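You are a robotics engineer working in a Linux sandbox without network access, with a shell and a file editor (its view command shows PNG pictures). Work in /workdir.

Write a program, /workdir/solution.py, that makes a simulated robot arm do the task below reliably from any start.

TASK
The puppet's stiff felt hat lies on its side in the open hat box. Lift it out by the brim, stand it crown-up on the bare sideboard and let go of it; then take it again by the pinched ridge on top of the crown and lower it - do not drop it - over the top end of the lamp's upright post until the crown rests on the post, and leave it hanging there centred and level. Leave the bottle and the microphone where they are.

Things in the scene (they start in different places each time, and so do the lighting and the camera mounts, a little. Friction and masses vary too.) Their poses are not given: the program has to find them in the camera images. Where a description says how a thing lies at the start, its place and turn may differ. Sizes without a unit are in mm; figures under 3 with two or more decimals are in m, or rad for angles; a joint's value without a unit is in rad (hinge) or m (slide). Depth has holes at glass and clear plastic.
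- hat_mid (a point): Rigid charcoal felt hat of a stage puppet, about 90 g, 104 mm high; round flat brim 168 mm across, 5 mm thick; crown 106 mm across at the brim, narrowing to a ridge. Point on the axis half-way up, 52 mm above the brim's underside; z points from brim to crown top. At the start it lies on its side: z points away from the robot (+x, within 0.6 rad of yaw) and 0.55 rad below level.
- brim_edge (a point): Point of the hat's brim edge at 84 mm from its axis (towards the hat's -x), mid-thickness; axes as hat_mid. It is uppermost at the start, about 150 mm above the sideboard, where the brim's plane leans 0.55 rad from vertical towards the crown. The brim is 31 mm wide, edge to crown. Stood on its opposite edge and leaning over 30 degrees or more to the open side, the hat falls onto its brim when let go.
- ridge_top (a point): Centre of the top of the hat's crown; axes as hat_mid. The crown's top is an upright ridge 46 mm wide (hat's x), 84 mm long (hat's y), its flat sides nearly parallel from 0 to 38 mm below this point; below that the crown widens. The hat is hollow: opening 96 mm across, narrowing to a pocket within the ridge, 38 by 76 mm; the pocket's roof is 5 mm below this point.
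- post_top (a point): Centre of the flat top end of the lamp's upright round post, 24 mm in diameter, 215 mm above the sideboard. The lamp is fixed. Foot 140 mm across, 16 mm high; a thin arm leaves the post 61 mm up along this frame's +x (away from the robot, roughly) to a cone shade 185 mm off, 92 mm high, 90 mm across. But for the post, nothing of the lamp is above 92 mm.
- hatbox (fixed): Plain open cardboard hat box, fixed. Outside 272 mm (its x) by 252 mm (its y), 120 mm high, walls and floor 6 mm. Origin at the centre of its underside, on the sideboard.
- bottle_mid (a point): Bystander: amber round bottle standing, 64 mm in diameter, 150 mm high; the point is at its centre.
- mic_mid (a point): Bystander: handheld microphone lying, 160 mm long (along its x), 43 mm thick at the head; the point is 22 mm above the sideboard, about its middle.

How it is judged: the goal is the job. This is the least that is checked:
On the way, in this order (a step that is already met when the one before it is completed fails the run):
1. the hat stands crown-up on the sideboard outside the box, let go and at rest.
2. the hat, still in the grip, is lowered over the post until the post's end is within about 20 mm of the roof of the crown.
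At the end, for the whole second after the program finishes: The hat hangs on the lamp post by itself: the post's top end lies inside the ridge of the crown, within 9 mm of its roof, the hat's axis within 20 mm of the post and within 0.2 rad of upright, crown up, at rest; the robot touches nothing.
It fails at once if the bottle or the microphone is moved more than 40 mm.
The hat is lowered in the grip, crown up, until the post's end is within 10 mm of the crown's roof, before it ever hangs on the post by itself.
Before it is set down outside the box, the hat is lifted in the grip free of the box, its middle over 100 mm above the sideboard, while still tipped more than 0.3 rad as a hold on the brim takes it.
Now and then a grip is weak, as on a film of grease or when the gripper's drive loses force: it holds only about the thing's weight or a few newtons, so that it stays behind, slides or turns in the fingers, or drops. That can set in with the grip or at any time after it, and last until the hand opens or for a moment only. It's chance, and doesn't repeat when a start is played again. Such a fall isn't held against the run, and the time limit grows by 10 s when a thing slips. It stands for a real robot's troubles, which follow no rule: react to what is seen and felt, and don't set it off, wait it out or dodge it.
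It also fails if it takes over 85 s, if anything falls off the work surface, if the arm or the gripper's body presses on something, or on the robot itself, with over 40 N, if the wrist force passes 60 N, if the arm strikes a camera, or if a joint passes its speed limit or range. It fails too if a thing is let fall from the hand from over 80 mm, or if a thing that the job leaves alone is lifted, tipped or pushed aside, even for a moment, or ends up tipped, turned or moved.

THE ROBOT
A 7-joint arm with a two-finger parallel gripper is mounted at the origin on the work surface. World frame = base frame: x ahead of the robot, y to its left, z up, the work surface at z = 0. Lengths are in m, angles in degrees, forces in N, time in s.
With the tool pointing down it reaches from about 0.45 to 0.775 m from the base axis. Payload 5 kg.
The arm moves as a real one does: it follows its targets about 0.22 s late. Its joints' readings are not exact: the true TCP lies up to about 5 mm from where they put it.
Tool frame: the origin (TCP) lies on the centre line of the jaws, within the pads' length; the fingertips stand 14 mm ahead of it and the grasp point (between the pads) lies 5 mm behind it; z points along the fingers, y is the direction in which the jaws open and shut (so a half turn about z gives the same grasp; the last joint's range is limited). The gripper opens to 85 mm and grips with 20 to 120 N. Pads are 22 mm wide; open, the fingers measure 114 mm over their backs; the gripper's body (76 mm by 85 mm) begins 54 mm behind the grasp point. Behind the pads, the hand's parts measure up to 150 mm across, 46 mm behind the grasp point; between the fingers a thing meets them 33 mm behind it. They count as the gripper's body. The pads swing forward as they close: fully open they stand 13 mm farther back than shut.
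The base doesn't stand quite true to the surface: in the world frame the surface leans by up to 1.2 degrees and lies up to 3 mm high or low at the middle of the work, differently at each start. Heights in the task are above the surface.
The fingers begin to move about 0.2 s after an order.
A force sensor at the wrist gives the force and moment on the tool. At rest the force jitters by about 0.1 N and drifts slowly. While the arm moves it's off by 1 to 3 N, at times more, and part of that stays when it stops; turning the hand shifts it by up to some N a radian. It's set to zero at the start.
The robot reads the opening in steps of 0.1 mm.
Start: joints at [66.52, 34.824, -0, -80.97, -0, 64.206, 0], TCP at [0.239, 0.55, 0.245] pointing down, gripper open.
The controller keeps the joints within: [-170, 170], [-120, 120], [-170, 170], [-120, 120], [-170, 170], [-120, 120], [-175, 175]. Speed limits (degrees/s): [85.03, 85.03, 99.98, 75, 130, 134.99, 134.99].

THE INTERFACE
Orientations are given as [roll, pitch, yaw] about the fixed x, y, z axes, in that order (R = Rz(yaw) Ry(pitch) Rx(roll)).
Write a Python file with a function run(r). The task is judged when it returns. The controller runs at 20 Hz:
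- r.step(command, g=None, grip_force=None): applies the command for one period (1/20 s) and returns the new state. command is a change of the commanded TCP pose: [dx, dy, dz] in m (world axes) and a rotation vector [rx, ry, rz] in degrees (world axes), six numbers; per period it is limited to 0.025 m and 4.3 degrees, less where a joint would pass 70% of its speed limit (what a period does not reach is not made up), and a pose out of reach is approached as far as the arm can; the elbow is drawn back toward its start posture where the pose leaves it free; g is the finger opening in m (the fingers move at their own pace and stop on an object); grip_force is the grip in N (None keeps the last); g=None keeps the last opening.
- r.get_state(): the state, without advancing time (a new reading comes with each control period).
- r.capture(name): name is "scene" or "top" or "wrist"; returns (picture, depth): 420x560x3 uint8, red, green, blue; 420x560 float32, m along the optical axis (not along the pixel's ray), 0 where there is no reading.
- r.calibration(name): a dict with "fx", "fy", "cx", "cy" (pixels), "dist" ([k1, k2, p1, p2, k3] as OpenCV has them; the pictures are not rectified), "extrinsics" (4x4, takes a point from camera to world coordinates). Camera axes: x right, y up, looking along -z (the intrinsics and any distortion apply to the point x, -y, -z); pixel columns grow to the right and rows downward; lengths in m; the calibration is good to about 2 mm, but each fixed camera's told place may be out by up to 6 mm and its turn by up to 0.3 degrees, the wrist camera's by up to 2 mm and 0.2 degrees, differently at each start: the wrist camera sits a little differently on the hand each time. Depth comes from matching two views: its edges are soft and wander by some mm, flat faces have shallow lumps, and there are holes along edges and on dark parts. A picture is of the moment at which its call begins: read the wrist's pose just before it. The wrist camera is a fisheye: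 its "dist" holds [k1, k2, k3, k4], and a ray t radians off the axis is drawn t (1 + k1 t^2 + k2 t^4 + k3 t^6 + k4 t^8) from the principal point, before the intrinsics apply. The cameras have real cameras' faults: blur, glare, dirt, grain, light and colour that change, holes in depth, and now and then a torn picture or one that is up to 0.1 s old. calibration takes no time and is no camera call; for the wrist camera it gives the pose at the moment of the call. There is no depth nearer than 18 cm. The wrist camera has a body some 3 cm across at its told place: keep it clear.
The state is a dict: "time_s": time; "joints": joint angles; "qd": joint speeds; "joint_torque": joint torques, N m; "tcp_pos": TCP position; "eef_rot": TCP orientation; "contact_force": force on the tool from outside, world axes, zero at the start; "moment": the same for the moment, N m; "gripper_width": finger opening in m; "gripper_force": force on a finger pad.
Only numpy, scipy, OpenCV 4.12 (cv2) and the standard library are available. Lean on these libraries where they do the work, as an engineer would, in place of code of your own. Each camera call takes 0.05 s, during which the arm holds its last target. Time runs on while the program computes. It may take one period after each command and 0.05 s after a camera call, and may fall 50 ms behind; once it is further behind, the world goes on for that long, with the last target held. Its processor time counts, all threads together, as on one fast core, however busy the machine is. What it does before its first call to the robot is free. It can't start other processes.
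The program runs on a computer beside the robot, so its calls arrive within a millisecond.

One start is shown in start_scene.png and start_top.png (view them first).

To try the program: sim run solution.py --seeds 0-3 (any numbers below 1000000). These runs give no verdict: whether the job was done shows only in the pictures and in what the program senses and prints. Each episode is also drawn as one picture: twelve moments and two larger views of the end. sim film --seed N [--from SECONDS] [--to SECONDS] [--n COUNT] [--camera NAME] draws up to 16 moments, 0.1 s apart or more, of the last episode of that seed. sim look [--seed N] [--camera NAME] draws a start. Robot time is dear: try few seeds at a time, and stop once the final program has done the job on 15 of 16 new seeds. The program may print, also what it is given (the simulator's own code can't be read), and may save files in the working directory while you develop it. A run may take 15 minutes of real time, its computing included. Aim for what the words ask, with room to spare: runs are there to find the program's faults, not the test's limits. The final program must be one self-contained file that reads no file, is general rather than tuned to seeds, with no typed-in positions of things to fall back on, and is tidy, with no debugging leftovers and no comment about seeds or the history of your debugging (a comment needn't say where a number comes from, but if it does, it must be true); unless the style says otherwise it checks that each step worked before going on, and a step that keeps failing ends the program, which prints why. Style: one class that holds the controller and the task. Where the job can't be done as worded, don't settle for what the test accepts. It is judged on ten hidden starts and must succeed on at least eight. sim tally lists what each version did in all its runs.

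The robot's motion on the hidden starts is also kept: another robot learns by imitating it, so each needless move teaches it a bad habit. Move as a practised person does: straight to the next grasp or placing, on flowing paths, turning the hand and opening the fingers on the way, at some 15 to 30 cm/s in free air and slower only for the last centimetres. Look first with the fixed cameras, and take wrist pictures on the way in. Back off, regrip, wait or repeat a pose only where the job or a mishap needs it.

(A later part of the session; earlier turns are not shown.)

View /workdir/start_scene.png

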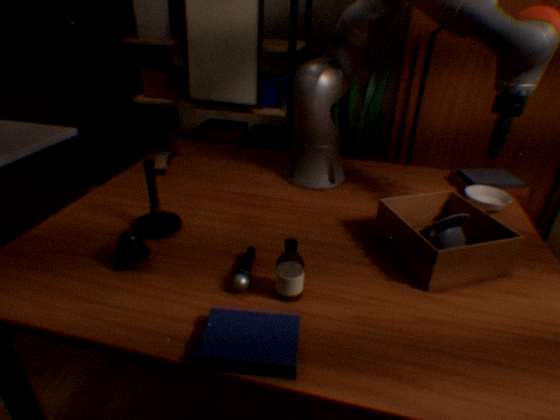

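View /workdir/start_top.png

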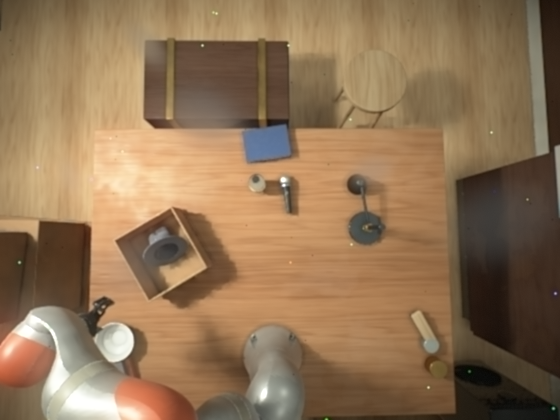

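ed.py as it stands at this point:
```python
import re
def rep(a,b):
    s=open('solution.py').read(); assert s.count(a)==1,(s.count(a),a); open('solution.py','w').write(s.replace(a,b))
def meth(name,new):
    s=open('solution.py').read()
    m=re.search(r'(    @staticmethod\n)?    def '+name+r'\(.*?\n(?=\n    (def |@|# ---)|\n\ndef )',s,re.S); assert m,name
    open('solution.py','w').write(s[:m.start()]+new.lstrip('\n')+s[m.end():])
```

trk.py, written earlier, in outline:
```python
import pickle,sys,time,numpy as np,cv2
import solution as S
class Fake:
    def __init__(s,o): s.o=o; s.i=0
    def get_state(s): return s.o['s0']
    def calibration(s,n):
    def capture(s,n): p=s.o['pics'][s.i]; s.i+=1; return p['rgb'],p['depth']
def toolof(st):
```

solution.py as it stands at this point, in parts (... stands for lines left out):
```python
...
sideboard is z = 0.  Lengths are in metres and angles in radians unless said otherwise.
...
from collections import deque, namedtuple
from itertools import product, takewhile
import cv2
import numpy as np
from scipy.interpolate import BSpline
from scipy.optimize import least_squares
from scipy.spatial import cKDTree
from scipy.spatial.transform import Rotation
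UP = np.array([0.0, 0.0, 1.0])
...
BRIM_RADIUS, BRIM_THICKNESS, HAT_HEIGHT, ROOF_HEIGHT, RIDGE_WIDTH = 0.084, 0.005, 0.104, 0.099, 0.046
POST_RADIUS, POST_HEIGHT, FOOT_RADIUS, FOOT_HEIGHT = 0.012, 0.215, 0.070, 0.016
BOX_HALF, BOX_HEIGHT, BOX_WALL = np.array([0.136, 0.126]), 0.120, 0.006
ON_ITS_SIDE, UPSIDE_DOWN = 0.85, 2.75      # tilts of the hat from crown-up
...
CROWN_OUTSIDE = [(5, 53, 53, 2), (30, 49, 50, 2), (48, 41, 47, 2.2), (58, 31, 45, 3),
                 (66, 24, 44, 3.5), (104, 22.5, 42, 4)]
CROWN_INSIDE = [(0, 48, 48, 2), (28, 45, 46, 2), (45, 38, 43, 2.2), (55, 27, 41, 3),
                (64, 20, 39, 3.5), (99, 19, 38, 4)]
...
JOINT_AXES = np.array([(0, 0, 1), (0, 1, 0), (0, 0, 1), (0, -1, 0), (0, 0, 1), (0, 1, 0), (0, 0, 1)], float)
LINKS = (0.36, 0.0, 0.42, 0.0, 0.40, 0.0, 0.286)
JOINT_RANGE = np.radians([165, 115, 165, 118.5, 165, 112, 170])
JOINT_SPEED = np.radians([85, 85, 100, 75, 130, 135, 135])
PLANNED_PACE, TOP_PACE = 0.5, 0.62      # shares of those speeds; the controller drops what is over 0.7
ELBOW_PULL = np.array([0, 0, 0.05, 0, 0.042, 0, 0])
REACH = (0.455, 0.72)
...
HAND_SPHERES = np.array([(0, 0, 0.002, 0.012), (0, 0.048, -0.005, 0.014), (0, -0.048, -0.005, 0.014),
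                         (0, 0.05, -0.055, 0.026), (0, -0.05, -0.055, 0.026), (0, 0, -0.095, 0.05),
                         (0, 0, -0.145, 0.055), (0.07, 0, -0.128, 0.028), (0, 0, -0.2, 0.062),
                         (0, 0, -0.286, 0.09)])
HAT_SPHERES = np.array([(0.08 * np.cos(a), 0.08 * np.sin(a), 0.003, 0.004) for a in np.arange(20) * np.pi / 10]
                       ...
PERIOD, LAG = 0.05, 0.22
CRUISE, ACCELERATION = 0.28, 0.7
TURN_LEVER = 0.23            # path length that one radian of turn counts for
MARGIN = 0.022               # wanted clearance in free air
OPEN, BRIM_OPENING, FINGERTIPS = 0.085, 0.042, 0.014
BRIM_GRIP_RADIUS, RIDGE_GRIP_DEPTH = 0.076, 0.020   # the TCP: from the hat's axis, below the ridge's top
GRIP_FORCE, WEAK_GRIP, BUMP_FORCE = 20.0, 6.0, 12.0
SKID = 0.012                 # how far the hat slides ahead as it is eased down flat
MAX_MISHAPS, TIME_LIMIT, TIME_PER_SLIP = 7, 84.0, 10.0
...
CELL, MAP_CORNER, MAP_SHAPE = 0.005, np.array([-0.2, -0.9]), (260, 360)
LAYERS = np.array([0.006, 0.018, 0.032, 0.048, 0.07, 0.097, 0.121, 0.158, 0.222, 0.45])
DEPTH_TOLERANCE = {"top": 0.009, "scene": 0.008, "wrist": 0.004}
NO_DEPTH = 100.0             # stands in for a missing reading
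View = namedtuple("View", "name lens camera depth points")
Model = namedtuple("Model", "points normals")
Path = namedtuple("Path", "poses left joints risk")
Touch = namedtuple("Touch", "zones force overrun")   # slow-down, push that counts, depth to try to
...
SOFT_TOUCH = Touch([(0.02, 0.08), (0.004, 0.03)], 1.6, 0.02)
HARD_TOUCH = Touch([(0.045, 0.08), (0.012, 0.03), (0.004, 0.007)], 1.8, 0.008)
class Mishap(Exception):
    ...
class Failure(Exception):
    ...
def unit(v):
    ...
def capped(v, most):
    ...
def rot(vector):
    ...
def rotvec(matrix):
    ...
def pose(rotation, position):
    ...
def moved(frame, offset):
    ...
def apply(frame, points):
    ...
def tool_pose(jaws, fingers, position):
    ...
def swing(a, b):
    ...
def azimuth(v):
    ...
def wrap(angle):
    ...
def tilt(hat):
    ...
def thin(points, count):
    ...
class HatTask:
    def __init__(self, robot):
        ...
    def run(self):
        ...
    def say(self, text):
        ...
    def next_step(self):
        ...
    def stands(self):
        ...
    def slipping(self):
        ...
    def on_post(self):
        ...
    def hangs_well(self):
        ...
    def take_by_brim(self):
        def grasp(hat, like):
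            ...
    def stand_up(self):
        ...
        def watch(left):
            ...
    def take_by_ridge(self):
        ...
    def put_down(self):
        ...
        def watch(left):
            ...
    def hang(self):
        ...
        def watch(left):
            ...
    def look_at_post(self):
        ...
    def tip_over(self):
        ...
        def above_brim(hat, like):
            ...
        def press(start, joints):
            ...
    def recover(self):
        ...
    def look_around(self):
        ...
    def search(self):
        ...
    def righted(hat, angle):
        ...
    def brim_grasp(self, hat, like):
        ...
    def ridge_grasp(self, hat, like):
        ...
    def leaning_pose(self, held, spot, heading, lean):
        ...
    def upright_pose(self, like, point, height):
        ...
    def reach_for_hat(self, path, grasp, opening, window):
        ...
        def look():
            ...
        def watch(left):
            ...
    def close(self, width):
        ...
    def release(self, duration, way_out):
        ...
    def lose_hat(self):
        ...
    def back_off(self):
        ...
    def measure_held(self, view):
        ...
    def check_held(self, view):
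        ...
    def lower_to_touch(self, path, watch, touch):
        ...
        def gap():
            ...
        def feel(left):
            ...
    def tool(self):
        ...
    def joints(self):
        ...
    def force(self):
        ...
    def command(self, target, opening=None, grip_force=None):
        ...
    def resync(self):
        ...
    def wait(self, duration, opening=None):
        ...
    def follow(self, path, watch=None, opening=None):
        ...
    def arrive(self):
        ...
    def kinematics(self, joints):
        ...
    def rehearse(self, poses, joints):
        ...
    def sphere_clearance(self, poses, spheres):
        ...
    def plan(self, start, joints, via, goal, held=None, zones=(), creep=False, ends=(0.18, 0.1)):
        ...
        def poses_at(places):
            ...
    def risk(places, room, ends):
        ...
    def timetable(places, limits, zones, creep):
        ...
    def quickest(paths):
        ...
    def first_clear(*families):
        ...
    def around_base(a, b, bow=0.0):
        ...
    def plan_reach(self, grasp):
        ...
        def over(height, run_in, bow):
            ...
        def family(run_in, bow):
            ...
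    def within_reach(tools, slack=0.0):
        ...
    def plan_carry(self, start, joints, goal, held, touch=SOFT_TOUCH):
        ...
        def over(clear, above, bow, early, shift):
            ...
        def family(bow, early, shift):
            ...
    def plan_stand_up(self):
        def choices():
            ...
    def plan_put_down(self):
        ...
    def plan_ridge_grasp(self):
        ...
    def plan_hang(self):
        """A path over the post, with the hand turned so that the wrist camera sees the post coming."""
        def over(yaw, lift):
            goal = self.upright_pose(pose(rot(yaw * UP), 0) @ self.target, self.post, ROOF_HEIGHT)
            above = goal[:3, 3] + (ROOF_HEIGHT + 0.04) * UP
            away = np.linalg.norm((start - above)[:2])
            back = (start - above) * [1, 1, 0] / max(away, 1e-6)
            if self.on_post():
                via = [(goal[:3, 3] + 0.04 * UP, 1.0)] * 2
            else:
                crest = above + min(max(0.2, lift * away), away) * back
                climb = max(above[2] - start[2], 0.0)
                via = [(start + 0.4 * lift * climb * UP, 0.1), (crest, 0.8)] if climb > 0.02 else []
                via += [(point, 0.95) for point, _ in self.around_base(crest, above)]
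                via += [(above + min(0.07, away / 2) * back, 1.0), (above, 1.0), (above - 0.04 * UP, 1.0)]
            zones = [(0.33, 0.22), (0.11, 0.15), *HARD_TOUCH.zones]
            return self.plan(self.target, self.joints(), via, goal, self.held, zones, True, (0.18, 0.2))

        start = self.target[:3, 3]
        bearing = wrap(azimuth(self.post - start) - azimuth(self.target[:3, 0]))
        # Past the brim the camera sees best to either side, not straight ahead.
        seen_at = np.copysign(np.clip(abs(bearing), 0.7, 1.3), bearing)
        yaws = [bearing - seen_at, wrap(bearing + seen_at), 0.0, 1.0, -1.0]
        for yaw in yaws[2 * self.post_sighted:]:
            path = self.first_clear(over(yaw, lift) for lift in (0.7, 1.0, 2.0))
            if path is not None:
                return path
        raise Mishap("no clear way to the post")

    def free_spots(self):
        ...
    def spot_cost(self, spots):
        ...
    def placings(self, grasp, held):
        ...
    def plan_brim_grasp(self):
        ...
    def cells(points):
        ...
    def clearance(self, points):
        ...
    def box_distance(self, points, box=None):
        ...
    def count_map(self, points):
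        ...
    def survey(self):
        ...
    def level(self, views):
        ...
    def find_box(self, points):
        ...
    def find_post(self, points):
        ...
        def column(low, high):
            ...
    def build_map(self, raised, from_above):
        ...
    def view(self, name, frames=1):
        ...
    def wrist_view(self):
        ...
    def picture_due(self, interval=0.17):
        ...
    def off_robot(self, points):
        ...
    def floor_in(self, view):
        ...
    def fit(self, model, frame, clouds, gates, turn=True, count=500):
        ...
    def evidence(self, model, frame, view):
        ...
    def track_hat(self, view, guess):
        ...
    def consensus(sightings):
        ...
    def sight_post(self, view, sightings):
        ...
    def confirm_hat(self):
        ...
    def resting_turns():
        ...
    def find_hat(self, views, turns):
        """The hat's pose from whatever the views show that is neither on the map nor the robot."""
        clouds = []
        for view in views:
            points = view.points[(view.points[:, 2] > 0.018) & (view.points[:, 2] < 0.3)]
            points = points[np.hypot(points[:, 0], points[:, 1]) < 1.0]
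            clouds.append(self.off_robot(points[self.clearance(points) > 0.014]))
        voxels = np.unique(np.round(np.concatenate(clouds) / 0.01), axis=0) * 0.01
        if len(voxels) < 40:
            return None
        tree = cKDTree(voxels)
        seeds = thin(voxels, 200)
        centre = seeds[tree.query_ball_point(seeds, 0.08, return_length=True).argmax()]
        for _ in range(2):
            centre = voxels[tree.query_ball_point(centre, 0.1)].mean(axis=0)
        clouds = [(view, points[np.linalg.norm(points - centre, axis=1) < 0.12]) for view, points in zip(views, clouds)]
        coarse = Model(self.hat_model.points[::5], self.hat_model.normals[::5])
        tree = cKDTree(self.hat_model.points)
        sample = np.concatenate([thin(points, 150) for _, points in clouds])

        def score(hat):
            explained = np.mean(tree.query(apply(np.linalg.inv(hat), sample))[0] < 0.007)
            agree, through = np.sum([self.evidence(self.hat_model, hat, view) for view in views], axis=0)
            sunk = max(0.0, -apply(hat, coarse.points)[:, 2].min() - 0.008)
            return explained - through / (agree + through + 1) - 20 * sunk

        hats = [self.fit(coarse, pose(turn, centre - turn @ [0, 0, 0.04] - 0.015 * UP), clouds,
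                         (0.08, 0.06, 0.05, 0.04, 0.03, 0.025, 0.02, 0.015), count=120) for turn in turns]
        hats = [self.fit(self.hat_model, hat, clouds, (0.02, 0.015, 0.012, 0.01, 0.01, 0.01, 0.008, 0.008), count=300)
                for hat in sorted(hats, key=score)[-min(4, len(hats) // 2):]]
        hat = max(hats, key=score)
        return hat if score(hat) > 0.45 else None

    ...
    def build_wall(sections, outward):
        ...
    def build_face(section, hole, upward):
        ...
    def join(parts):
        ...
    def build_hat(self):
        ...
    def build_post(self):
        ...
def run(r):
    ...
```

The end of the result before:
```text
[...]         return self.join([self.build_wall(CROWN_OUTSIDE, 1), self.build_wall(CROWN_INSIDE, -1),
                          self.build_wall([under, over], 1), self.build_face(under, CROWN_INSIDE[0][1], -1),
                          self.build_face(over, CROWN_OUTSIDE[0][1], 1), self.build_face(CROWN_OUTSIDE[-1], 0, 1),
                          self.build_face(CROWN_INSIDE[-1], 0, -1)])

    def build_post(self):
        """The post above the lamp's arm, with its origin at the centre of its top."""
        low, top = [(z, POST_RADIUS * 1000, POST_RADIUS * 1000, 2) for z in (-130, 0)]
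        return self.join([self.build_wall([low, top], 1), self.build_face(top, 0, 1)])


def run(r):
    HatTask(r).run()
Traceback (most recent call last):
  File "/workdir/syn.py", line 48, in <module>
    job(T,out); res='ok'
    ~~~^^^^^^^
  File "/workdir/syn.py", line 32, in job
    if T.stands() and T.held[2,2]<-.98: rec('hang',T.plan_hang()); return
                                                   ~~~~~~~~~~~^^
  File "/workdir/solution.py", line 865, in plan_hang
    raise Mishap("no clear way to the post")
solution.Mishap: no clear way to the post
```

```bash
cd /workdir; export OMP_NUM_THREADS=1 OPENBLAS_NUM_THREADS=1; sed -i 's/except Failure as e: res=.FAIL .+str(e)/except (Failure,Mishap) as e: res="FAIL "+str(e)+str(T.hat[:3,3])+str(T.post)+str(T.state["joints"].round())/' syn.py; for k in 0 1 2 3; do python3 syn.py drop $((100+k*50)) $((k*50+150)) > s$k.txt & done; wait; grep -h -E "FAIL|bad" s?.txt
```

```text
107 FAIL no clear way to the post[0.201 0.394 0.   ][ 0.458 -0.285  0.215][  65.   34.   -3. -115.    3.   32.   71.] 0.09s ('up', 'tab', 0.44, -63) ('ridge', 49, 0)
bad 1
bad 0
bad 0
bad 0
```

```bash
cd /workdir; export OMP_NUM_THREADS=1 OPENBLAS_NUM_THREADS=1; cat > e12.py <<'E'
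from ed import *
rep("path = self.first_clear(over(yaw, lift) for lift in (0.7, 1.0, 2.0))","path = self.first_clear(filter(None, (over(yaw, lift) for lift in (0.7, 1.0, 2.0))))")
rep("""        seeds = thin(voxels, 200)
        centre = seeds[tree.query_ball_point(seeds,""","""        trials = thin(voxels, 200)
        centre = trials[tree.query_ball_point(trials,""")
E
python3 e12.py; python3 syn.py drop 107 108; sim run solution.py --seeds 100-107 | grep -v -E "printed"
```

```text
107 ok 0.07s ('up', 'tab', 0.44, -63) ('ridge', 49, 0) ('hang', 119, 1)
bad 0
seed 100: ran (20.79 s, 0.34 s of it while the program computed)
  peaks (forces smoothed over 0.04 s; joint_speed as a share of its limit): {'wrist_N': 10.41, 'joint_speed': 0.5}
    [  4.3 s] holding the brim
    [  9.7 s] let the hat go on the sideboard
    [ 13.0 s] holding the ridge
    [ 18.4 s] let the hat go on the post
    [ 19.4 s] done: the hat hangs on the post
seed 101: ran (23.3 s, 0.7 s of it while the program computed)
  peaks (forces smoothed over 0.04 s; joint_speed as a share of its limit): {'wrist_N': 9.46, 'joint_speed': 0.5}
    [  6.0 s] holding the brim
    [ 12.1 s] let the hat go on the sideboard
    [ 15.3 s] holding the ridge
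    [ 20.9 s] let the hat go on the post
    [ 21.9 s] done: the hat hangs on the post
seed 102: ran (20.52 s, 0.37 s of it while the program computed)
  peaks (forces smoothed over 0.04 s; joint_speed as a share of its limit): {'wrist_N': 14.03, 'joint_speed': 0.63}
    [  4.1 s] holding the brim
    [  9.6 s] let the hat go on the sideboard
    [ 12.9 s] holding the ridge
    [ 18.2 s] let the hat go on the post
    [ 19.2 s] done: the hat hangs on the post
seed 103: ran (22.73 s, 0.53 s of it while the program computed)
  peaks (forces smoothed over 0.04 s; joint_speed as a share of its limit): {'wrist_N': 22.2, 'joint_speed': 0.5}
    [  6.5 s] holding the brim
    [ 12.1 s] let the hat go on the sideboard
    [ 15.1 s] holding the ridge
    [ 20.4 s] let the hat go on the post
    [ 21.4 s] done: the hat hangs on the post
seed 104: ran (20.05 s, 0.4 s of it while the program computed)
  peaks (forces smoothed over 0.04 s; joint_speed as a share of its limit): {'wrist_N': 3.03, 'joint_speed': 0.5}
    [  4.5 s] holding the brim
    [  9.8 s] let the hat go on the sideboard
    [ 12.8 s] holding the ridge
    [ 17.7 s] let the hat go on the post
    [ 18.7 s] done: the hat hangs on the post
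seed 105: ran (19.62 s, 0.47 s of it while the program computed)
  peaks (forces smoothed over 0.04 s; joint_speed as a share of its limit): {'wrist_N': 18.96, 'joint_speed': 0.49}
    [  4.3 s] holding the brim
    [  9.3 s] let the hat go on the sideboard
    [ 12.3 s] holding the ridge
    [ 17.3 s] let the hat go on the post
    [ 18.3 s] done: the hat hangs on the post
seed 106: ran (22.57 s, 0.57 s of it while the program computed)
  peaks (forces smoothed over 0.04 s; joint_speed as a share of its limit): {'wrist_N': 9.37, 'joint_speed': 0.5}
    [  7.1 s] holding the brim
    [ 12.2 s] let the hat go on the sideboard
    [ 15.4 s] holding the ridge
    [ 20.2 s] let the hat go on the post
    [ 21.2 s] done: the hat hangs on the post
seed 107: ran (19.92 s, 0.52 s of it while the program computed)
  peaks (forces smoothed over 0.04 s; joint_speed as a share of its limit): {'wrist_N': 13.73, 'joint_speed': 0.5}
    [  4.2 s] holding the brim
    [  8.9 s] let the hat go on the sideboard
    [ 11.9 s] holding the ridge
    [ 17.6 s] let the hat go on the post
    [ 18.6 s] done: the hat hangs on the post
seed 100 drawn, picture: /workdir/pics/film_40_100.png
seed 101 drawn, picture: /workdir/pics/film_40_101.png
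seed 102 drawn, picture: /workdir/pics/film_40_102.png
seed 103 drawn, picture: /workdir/pics/film_40_103.png
seed 104 drawn, picture: /workdir/pics/film_40_104.png
seed 105 drawn, picture: /workdir/pics/film_40_105.png
seed 106 drawn, picture: /workdir/pics/film_40_106.png
seed 107 drawn, picture: /workdir/pics/film_40_107.png
8 run
```

```bash
cd /workdir; sim run solution.py --seeds 108-115 | grep -v -E "printed|drawn"; python3 - <<'E'
import cv2,glob,numpy as np
T=[]
for s in range(100,116):
    im=cv2.imread(sorted(glob.glob(f'pics/film_*_{s}.png'))[-1])
    a=im[0:225,0:300]; b=im[450:675,900:1200]; c=cv2.resize(im[675:1125,0:600],(300,225)); t=np.hstack([a,b,c]); cv2.putText(t,str(s),(5,215),0,.7,(0,255,255),2); T.append(t)
cv2.imwrite('m.png',np.vstack([np.hstack(T[i:i+2]) for i in range(0,16,2)]))
E
```

View /workdir/m.png

```text
seed 108: ran (20.86 s, 0.66 s of it while the program computed)
  peaks (forces smoothed over 0.04 s; joint_speed as a share of its limit): {'wrist_N': 11.8, 'joint_speed': 0.5}
    [  5.1 s] holding the brim
    [ 10.6 s] let the hat go on the sideboard
    [ 13.7 s] holding the ridge
    [ 18.5 s] let the hat go on the post
    [ 19.5 s] done: the hat hangs on the post
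seed 109: ran (22.49 s, 0.44 s of it while the program computed)
  peaks (forces smoothed over 0.04 s; joint_speed as a share of its limit): {'wrist_N': 13.62, 'joint_speed': 0.49}
    [  6.1 s] holding the brim
    [ 11.8 s] let the hat go on the sideboard
    [ 15.1 s] holding the ridge
    [ 20.1 s] let the hat go on the post
    [ 21.1 s] done: the hat hangs on the post
seed 110: ran (21.95 s, 0.55 s of it while the program computed)
  peaks (forces smoothed over 0.04 s; joint_speed as a share of its limit): {'wrist_N': 15.52, 'joint_speed': 0.5}
    [  5.8 s] holding the brim
    [ 11.4 s] let the hat go on the sideboard
    [ 14.8 s] holding the ridge
    [ 19.6 s] let the hat go on the post
    [ 20.6 s] done: the hat hangs on the post
seed 111: ran (20.07 s, 0.38 s of it while the program computed)
  peaks (forces smoothed over 0.04 s; joint_speed as a share of its limit): {'wrist_N': 12.47, 'joint_speed': 0.53}
    [  4.2 s] holding the brim
    [  9.0 s] let the hat go on the sideboard
    [ 12.2 s] holding the ridge
    [ 17.7 s] let the hat go on the post
    [ 18.7 s] done: the hat hangs on the post
seed 112: ran (19.52 s, 0.42 s of it while the program computed)
  peaks (forces smoothed over 0.04 s; joint_speed as a share of its limit): {'wrist_N': 16.73, 'joint_speed': 0.49}
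    [  4.1 s] holding the brim
    [  9.3 s] let the hat go on the sideboard
    [ 12.3 s] holding the ridge
    [ 17.2 s] let the hat go on the post
    [ 18.2 s] done: the hat hangs on the post
seed 113: ran (19.96 s, 0.41 s of it while the program computed)
  peaks (forces smoothed over 0.04 s; joint_speed as a share of its limit): {'wrist_N': 12.51, 'joint_speed': 0.5}
    [  4.5 s] holding the brim
    [  9.7 s] let the hat go on the sideboard
    [ 12.6 s] holding the ridge
    [ 17.6 s] let the hat go on the post
    [ 18.6 s] done: the hat hangs on the post
seed 114: ran (22.42 s, 0.38 s of it while the program computed)
  peaks (forces smoothed over 0.04 s; joint_speed as a share of its limit): {'wrist_N': 15.04, 'joint_speed': 0.51}
    [  7.0 s] holding the brim
    [ 12.0 s] let the hat go on the sideboard
    [ 15.2 s] holding the ridge
    [ 20.1 s] let the hat go on the post
    [ 21.1 s] done: the hat hangs on the post
seed 115: ran (21.65 s, 0.55 s of it while the program computed)
  peaks (forces smoothed over 0.04 s; joint_speed as a share of its limit): {'wrist_N': 12.54, 'joint_speed': 0.5}
    [  6.8 s] holding the brim
    [ 11.5 s] let the hat go on the sideboard
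    [ 14.6 s] holding the ridge
    [ 19.3 s] let the hat go on the post
    [ 20.3 s] done: the hat hangs on the post
8 run
```

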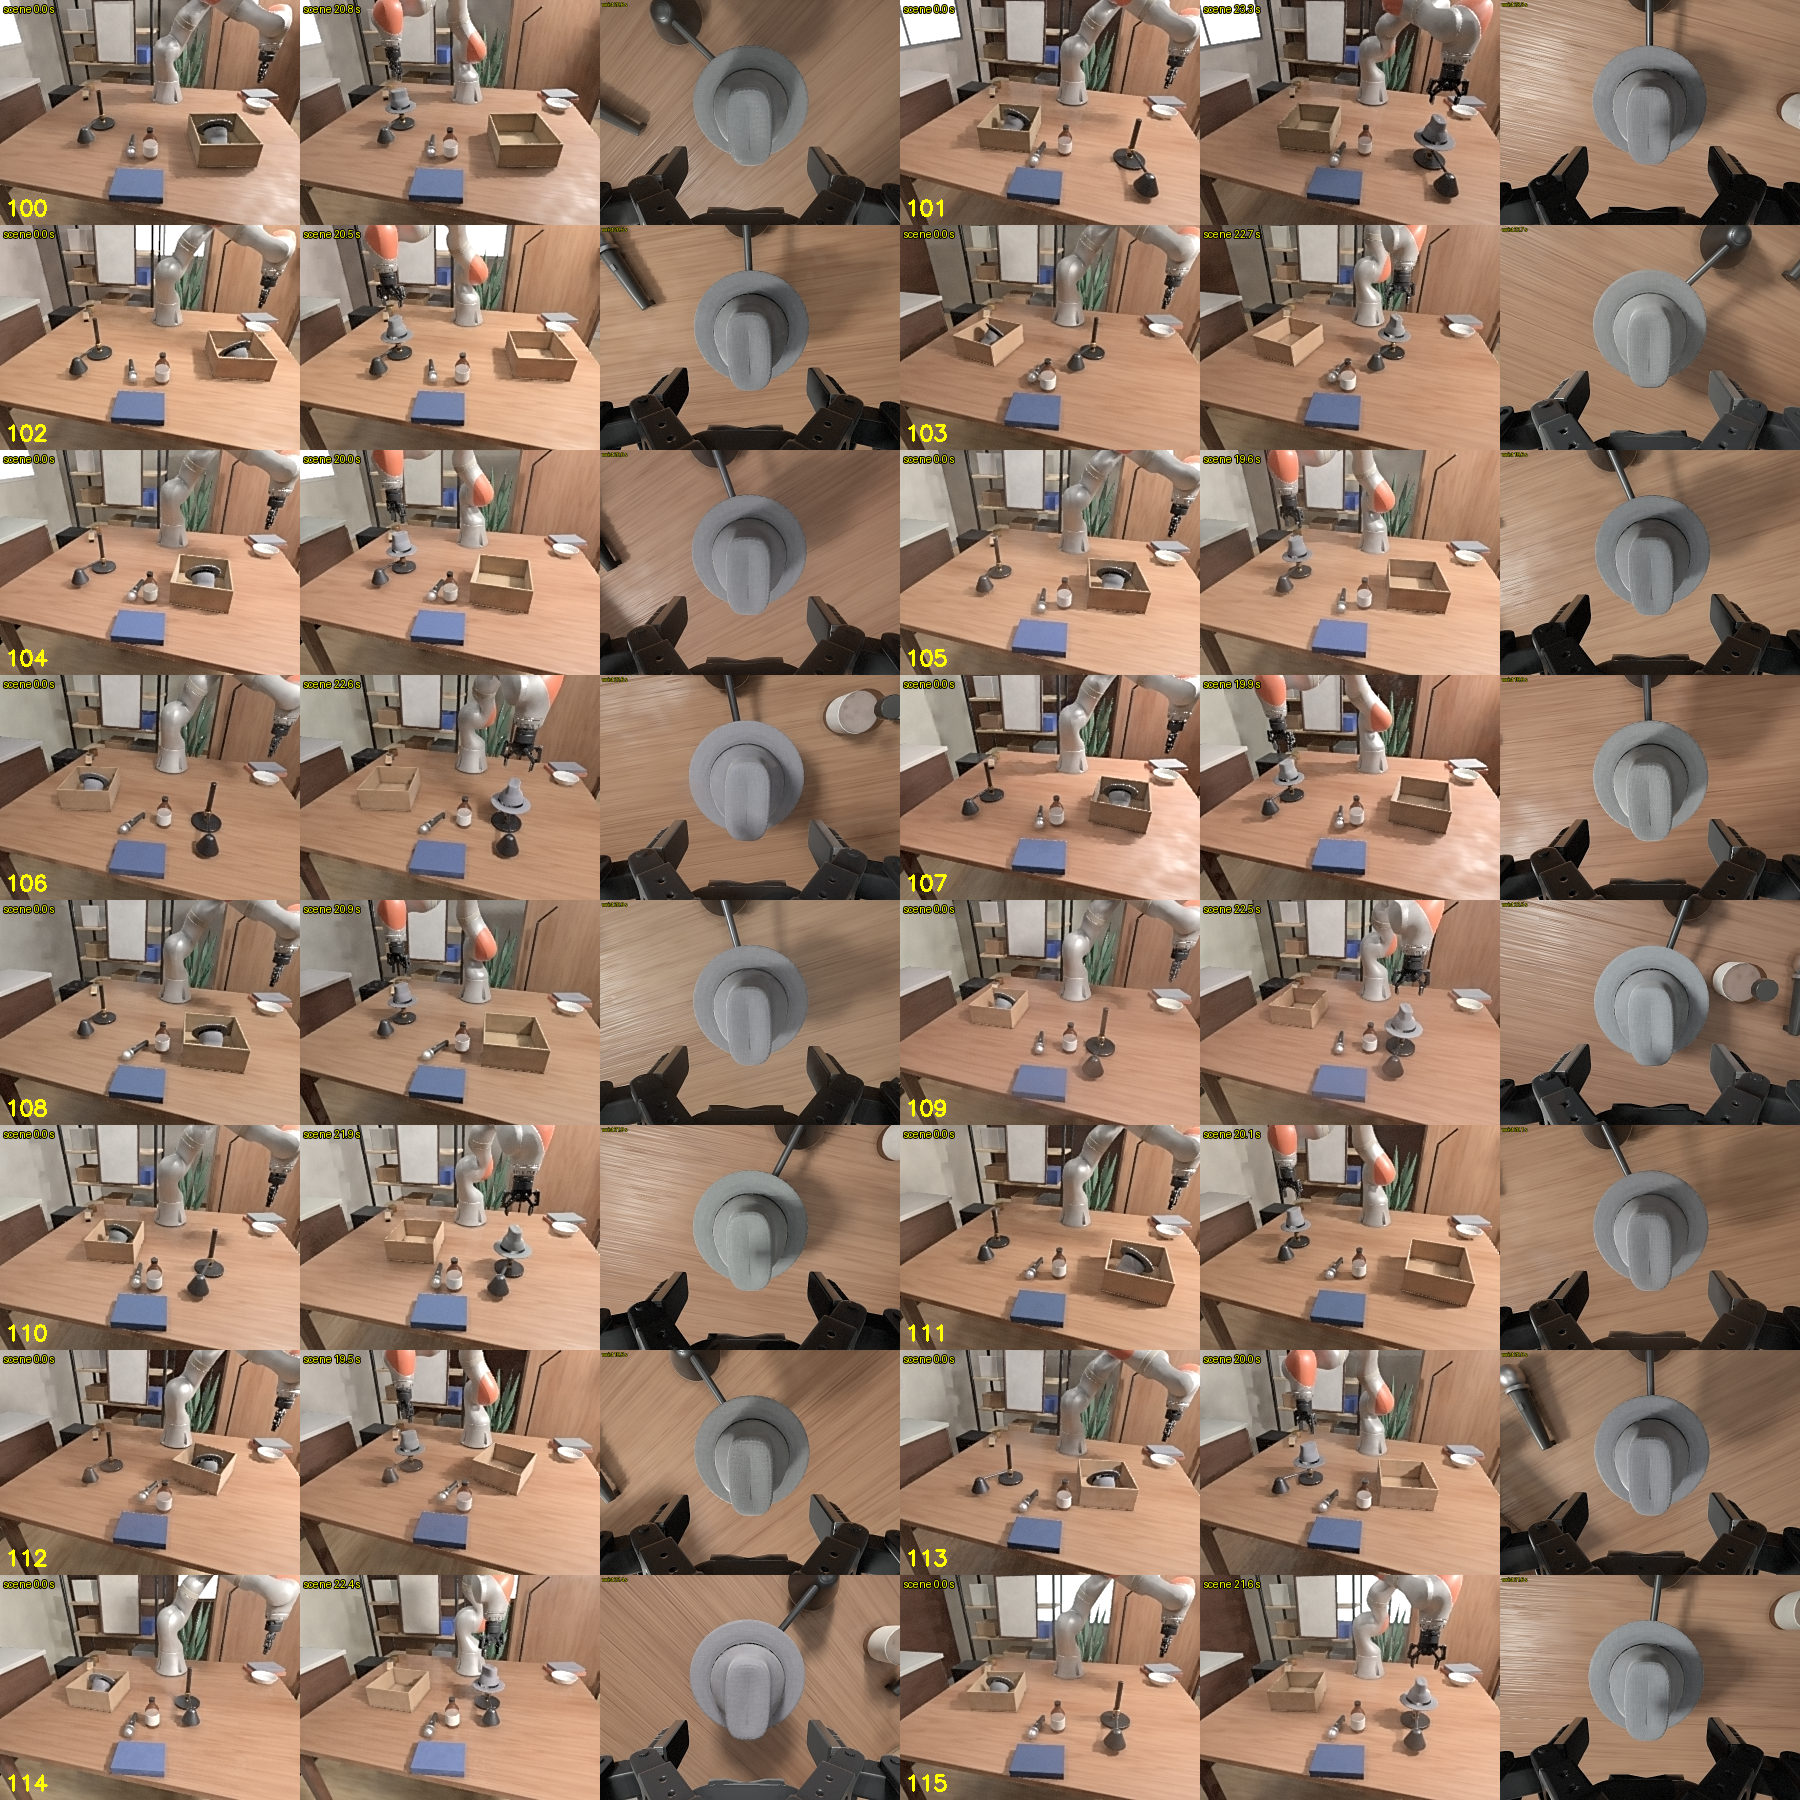

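```bash
cd /workdir; export OMP_NUM_THREADS=1 OPENBLAS_NUM_THREADS=1; sim film --seed 104 --from 16.6 --to 18.1 --n 16 --camera wrist; cat > d5.py <<'E'
from trk import *
for f in ('data/r_512_284.pkl','data/r_539_-281.pkl','data/r_612_-326.pkl','data/r_506_-373.pkl','data/r_538_-280.pkl'):
    o,F,T=load(f); P=o['pics']
    for i in range(6,len(P)):
        if P[i]['name']=='top' and P[i-1]['name']!='top':
            F.i=i; st=dict(P[i]['state']); T.state=st; T.target=S.moved(T.tool(),-.01*S.UP); T.trail.clear()
            F.step=lambda c,g=None,k=None: dict(st)
            T.hat=P[i]['hat']; T.held=np.eye(4); T.grip_width=.046; T.way_out=np.zeros(3)
            try: T.command(T.target) if st['gripper_width']<.04 else T.lose_hat()
            except S.Mishap as e: print('  ',e)
            T.way_out=np.zeros(3); T.recover()
            plan=T.plan_ridge_grasp if S.tilt(T.hat)<.85 else T.plan_brim_grasp if S.tilt(T.hat)<2.75 else None
            print('   ',f,T.hat[:3,3]*1e3,'planned' if plan and plan() else '-')
E
python3 d5.py; sim tally | tail -8; grep -n -i -E "seed|debug|print\(" solution.py
```

```text
picture: /workdir/pics/part_1_104.png
[  8.7 s] found the hat, tipped 1 degrees
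    data/r_512_284.pkl [ 463.9 -301.3    7.3] planned
[ 15.0 s] found the hat, tipped 46 degrees
    data/r_512_284.pkl [481.1 -83.7  62.7] planned
[  5.5 s] found the hat, tipped 122 degrees
    data/r_539_-281.pkl [462.7 293.8  80.6] planned
[ 18.3 s] found the hat, tipped 2 degrees
    data/r_539_-281.pkl [452.9 -72.7  -0.5] planned
[  7.1 s] found the hat, tipped 3 degrees
    data/r_612_-326.pkl [624.2 317.0   5.4] planned
[ 17.4 s] found the hat, tipped 0 degrees
    data/r_506_-373.pkl [ 504.8 -362.8  115.1] planned
[ 11.6 s] found the hat, tipped 180 degrees
    data/r_538_-280.pkl [450.4 -24.4 102.8] -
[ 18.3 s] found the hat, tipped 122 degrees
    data/r_538_-280.pkl [ 427.8 -126.3   74.5] planned
version 6, dev.py: 1 runs, on seeds 2; peak wrist force 30 N, highest fall 14 mm, largest shift of a thing to be left alone 0 mm
version 7, dev.py: 4 runs, on seeds 0-1,3-4; peak wrist force 14 N, highest fall 20 mm, largest shift of a thing to be left alone 0 mm
version 8, dev.py: 6 runs, on seeds 5-10; peak wrist force 17 N, highest fall 19 mm, largest shift of a thing to be left alone 0 mm
version 9, dev.py: 4 runs, on seeds 9,11-13; peak wrist force 18 N, highest fall 14 mm, largest shift of a thing to be left alone 0 mm
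version 10, dev.py: 4 runs, on seeds 2-4,6; peak wrist force 28 N, highest fall 98 mm, largest shift of a thing to be left alone 28 mm
version 11, dev.py: 3 runs, on seeds 2-4; peak wrist force 30 N, highest fall 47 mm, largest shift of a thing to be left alone 0 mm
version 12, dev.py: 1 runs, on seeds 2; peak wrist force 15 N, highest fall 7 mm, largest shift of a thing to be left alone 0 mm
version 13, solution.py as it stands: 16 runs, on seeds 100-115; peak wrist force 22 N, highest fall 20 mm, largest shift of a thing to be left alone 0 mm
182:        print(f"[{self.state['time_s']:5.1f} s] {text}")
```

View /workdir/pics/part_1_104.png

```bash
cd /workdir; sim tally; sim film --seed 4 --n 2 >/dev/null; ls pics | grep film_28
```

View /workdir/pics/film_28_4.png

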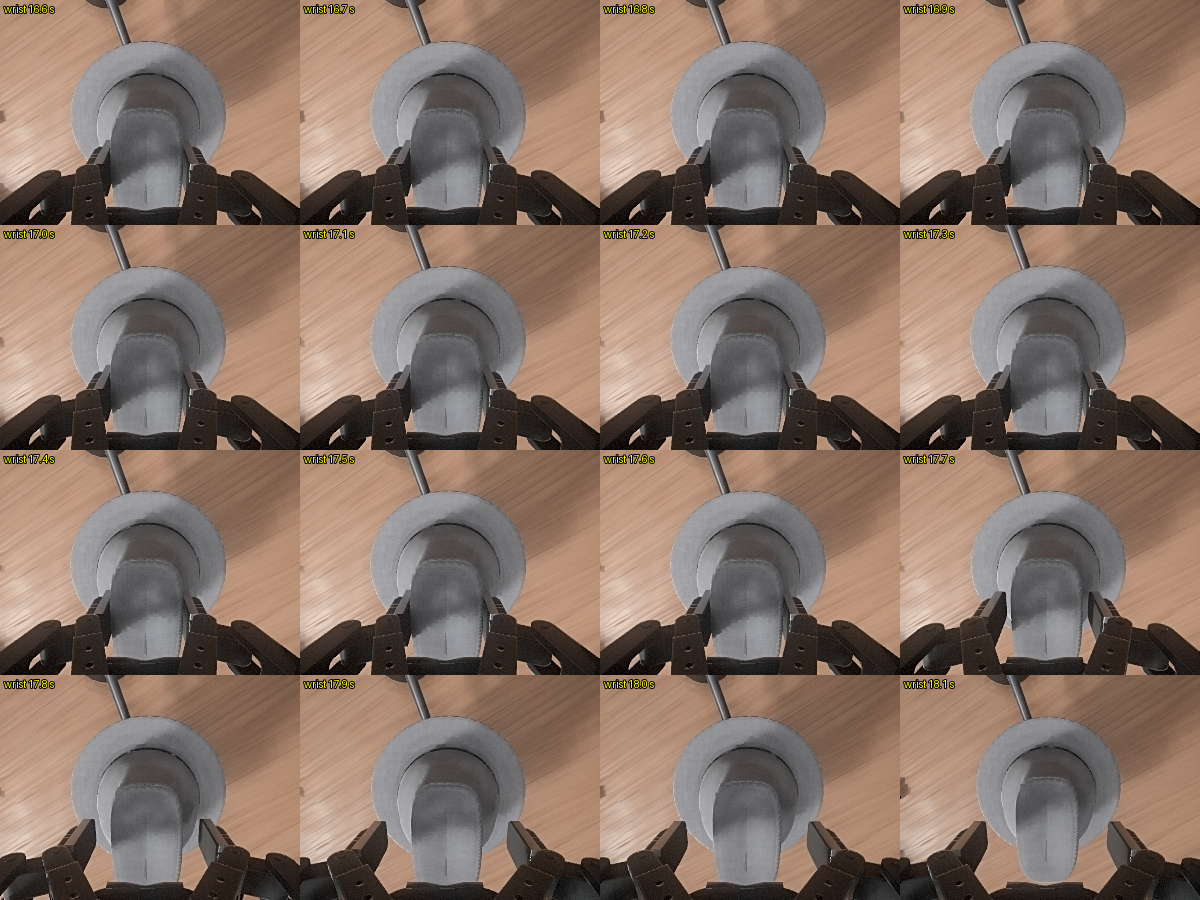

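```text
versions 1-1: 1 runs
version 2, probe.py: 5 runs, on seeds 1-5; peak wrist force 0 N, highest fall 0 mm, largest shift of a thing to be left alone 0 mm
version 3, probe2.py: 1 runs, on seeds 0; peak wrist force 2 N, highest fall 0 mm, largest shift of a thing to be left alone 0 mm
version 4, dev.py: 1 runs, on seeds 2; peak wrist force 22 N, highest fall 0 mm, largest shift of a thing to be left alone 0 mm
version 5, dev.py: 1 runs, on seeds 2; peak wrist force 10 N, highest fall 0 mm, largest shift of a thing to be left alone 0 mm
version 6, dev.py: 1 runs, on seeds 2; peak wrist force 30 N, highest fall 14 mm, largest shift of a thing to be left alone 0 mm
version 7, dev.py: 4 runs, on seeds 0-1,3-4; peak wrist force 14 N, highest fall 20 mm, largest shift of a thing to be left alone 0 mm
version 8, dev.py: 6 runs, on seeds 5-10; peak wrist force 17 N, highest fall 19 mm, largest shift of a thing to be left alone 0 mm
version 9, dev.py: 4 runs, on seeds 9,11-13; peak wrist force 18 N, highest fall 14 mm, largest shift of a thing to be left alone 0 mm
version 10, dev.py: 4 runs, on seeds 2-4,6; peak wrist force 28 N, highest fall 98 mm, largest shift of a thing to be left alone 28 mm
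version 11, dev.py: 3 runs, on seeds 2-4; peak wrist force 30 N, highest fall 47 mm, largest shift of a thing to be left alone 0 mm
version 12, dev.py: 1 runs, on seeds 2; peak wrist force 15 N, highest fall 7 mm, largest shift of a thing to be left alone 0 mm
version 13, solution.py as it stands: 16 runs, on seeds 100-115; peak wrist force 22 N, highest fall 20 mm, largest shift of a thing to be left alone 0 mm
film_28_2.png
film_28_3.png
film_28_4.png
film_28_6.png
```

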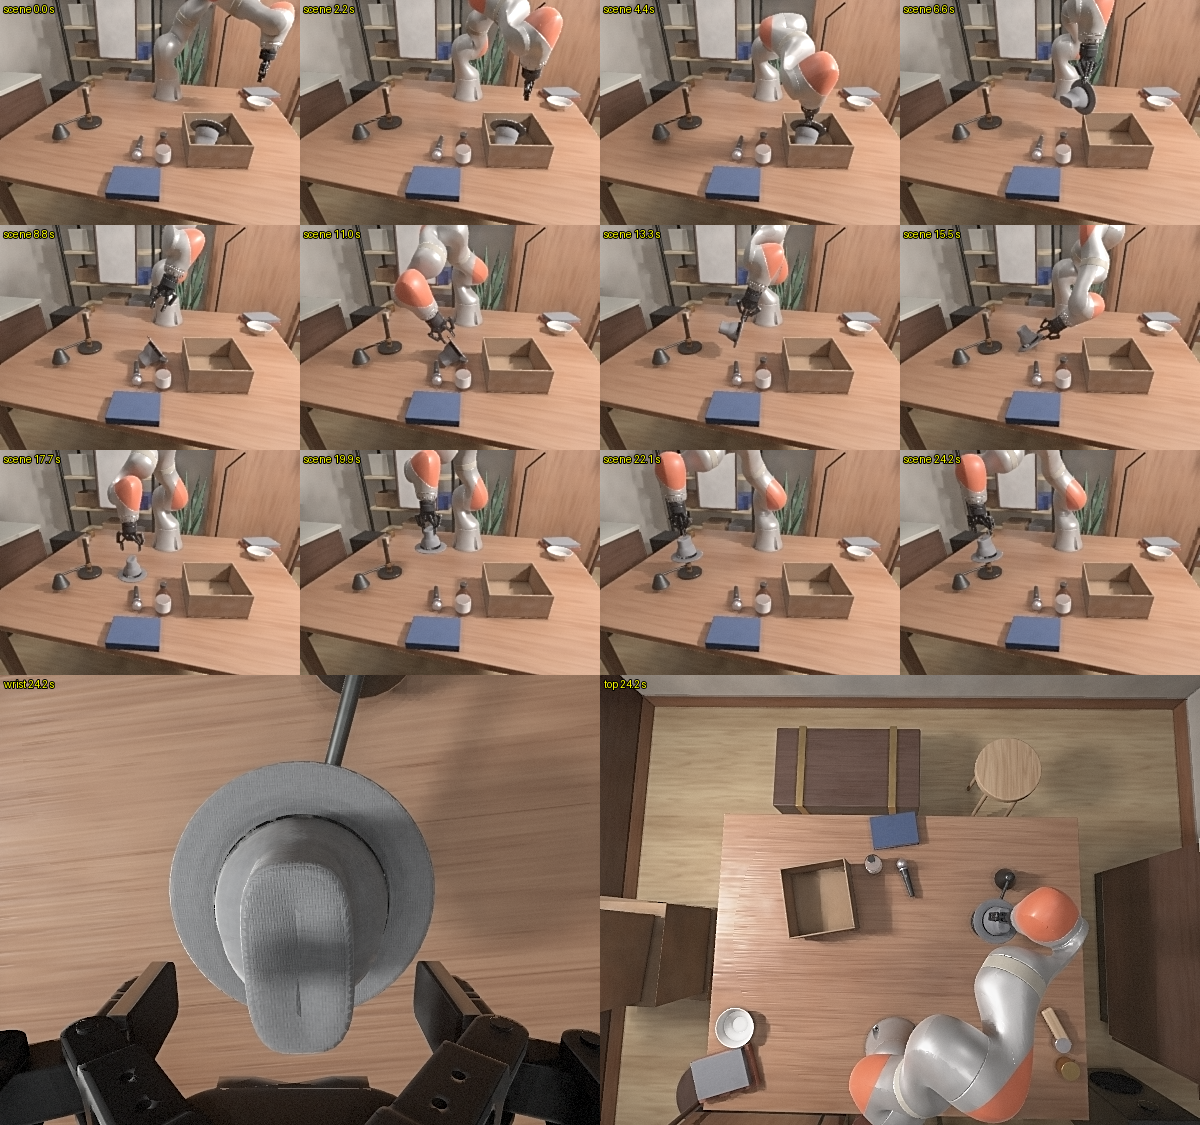

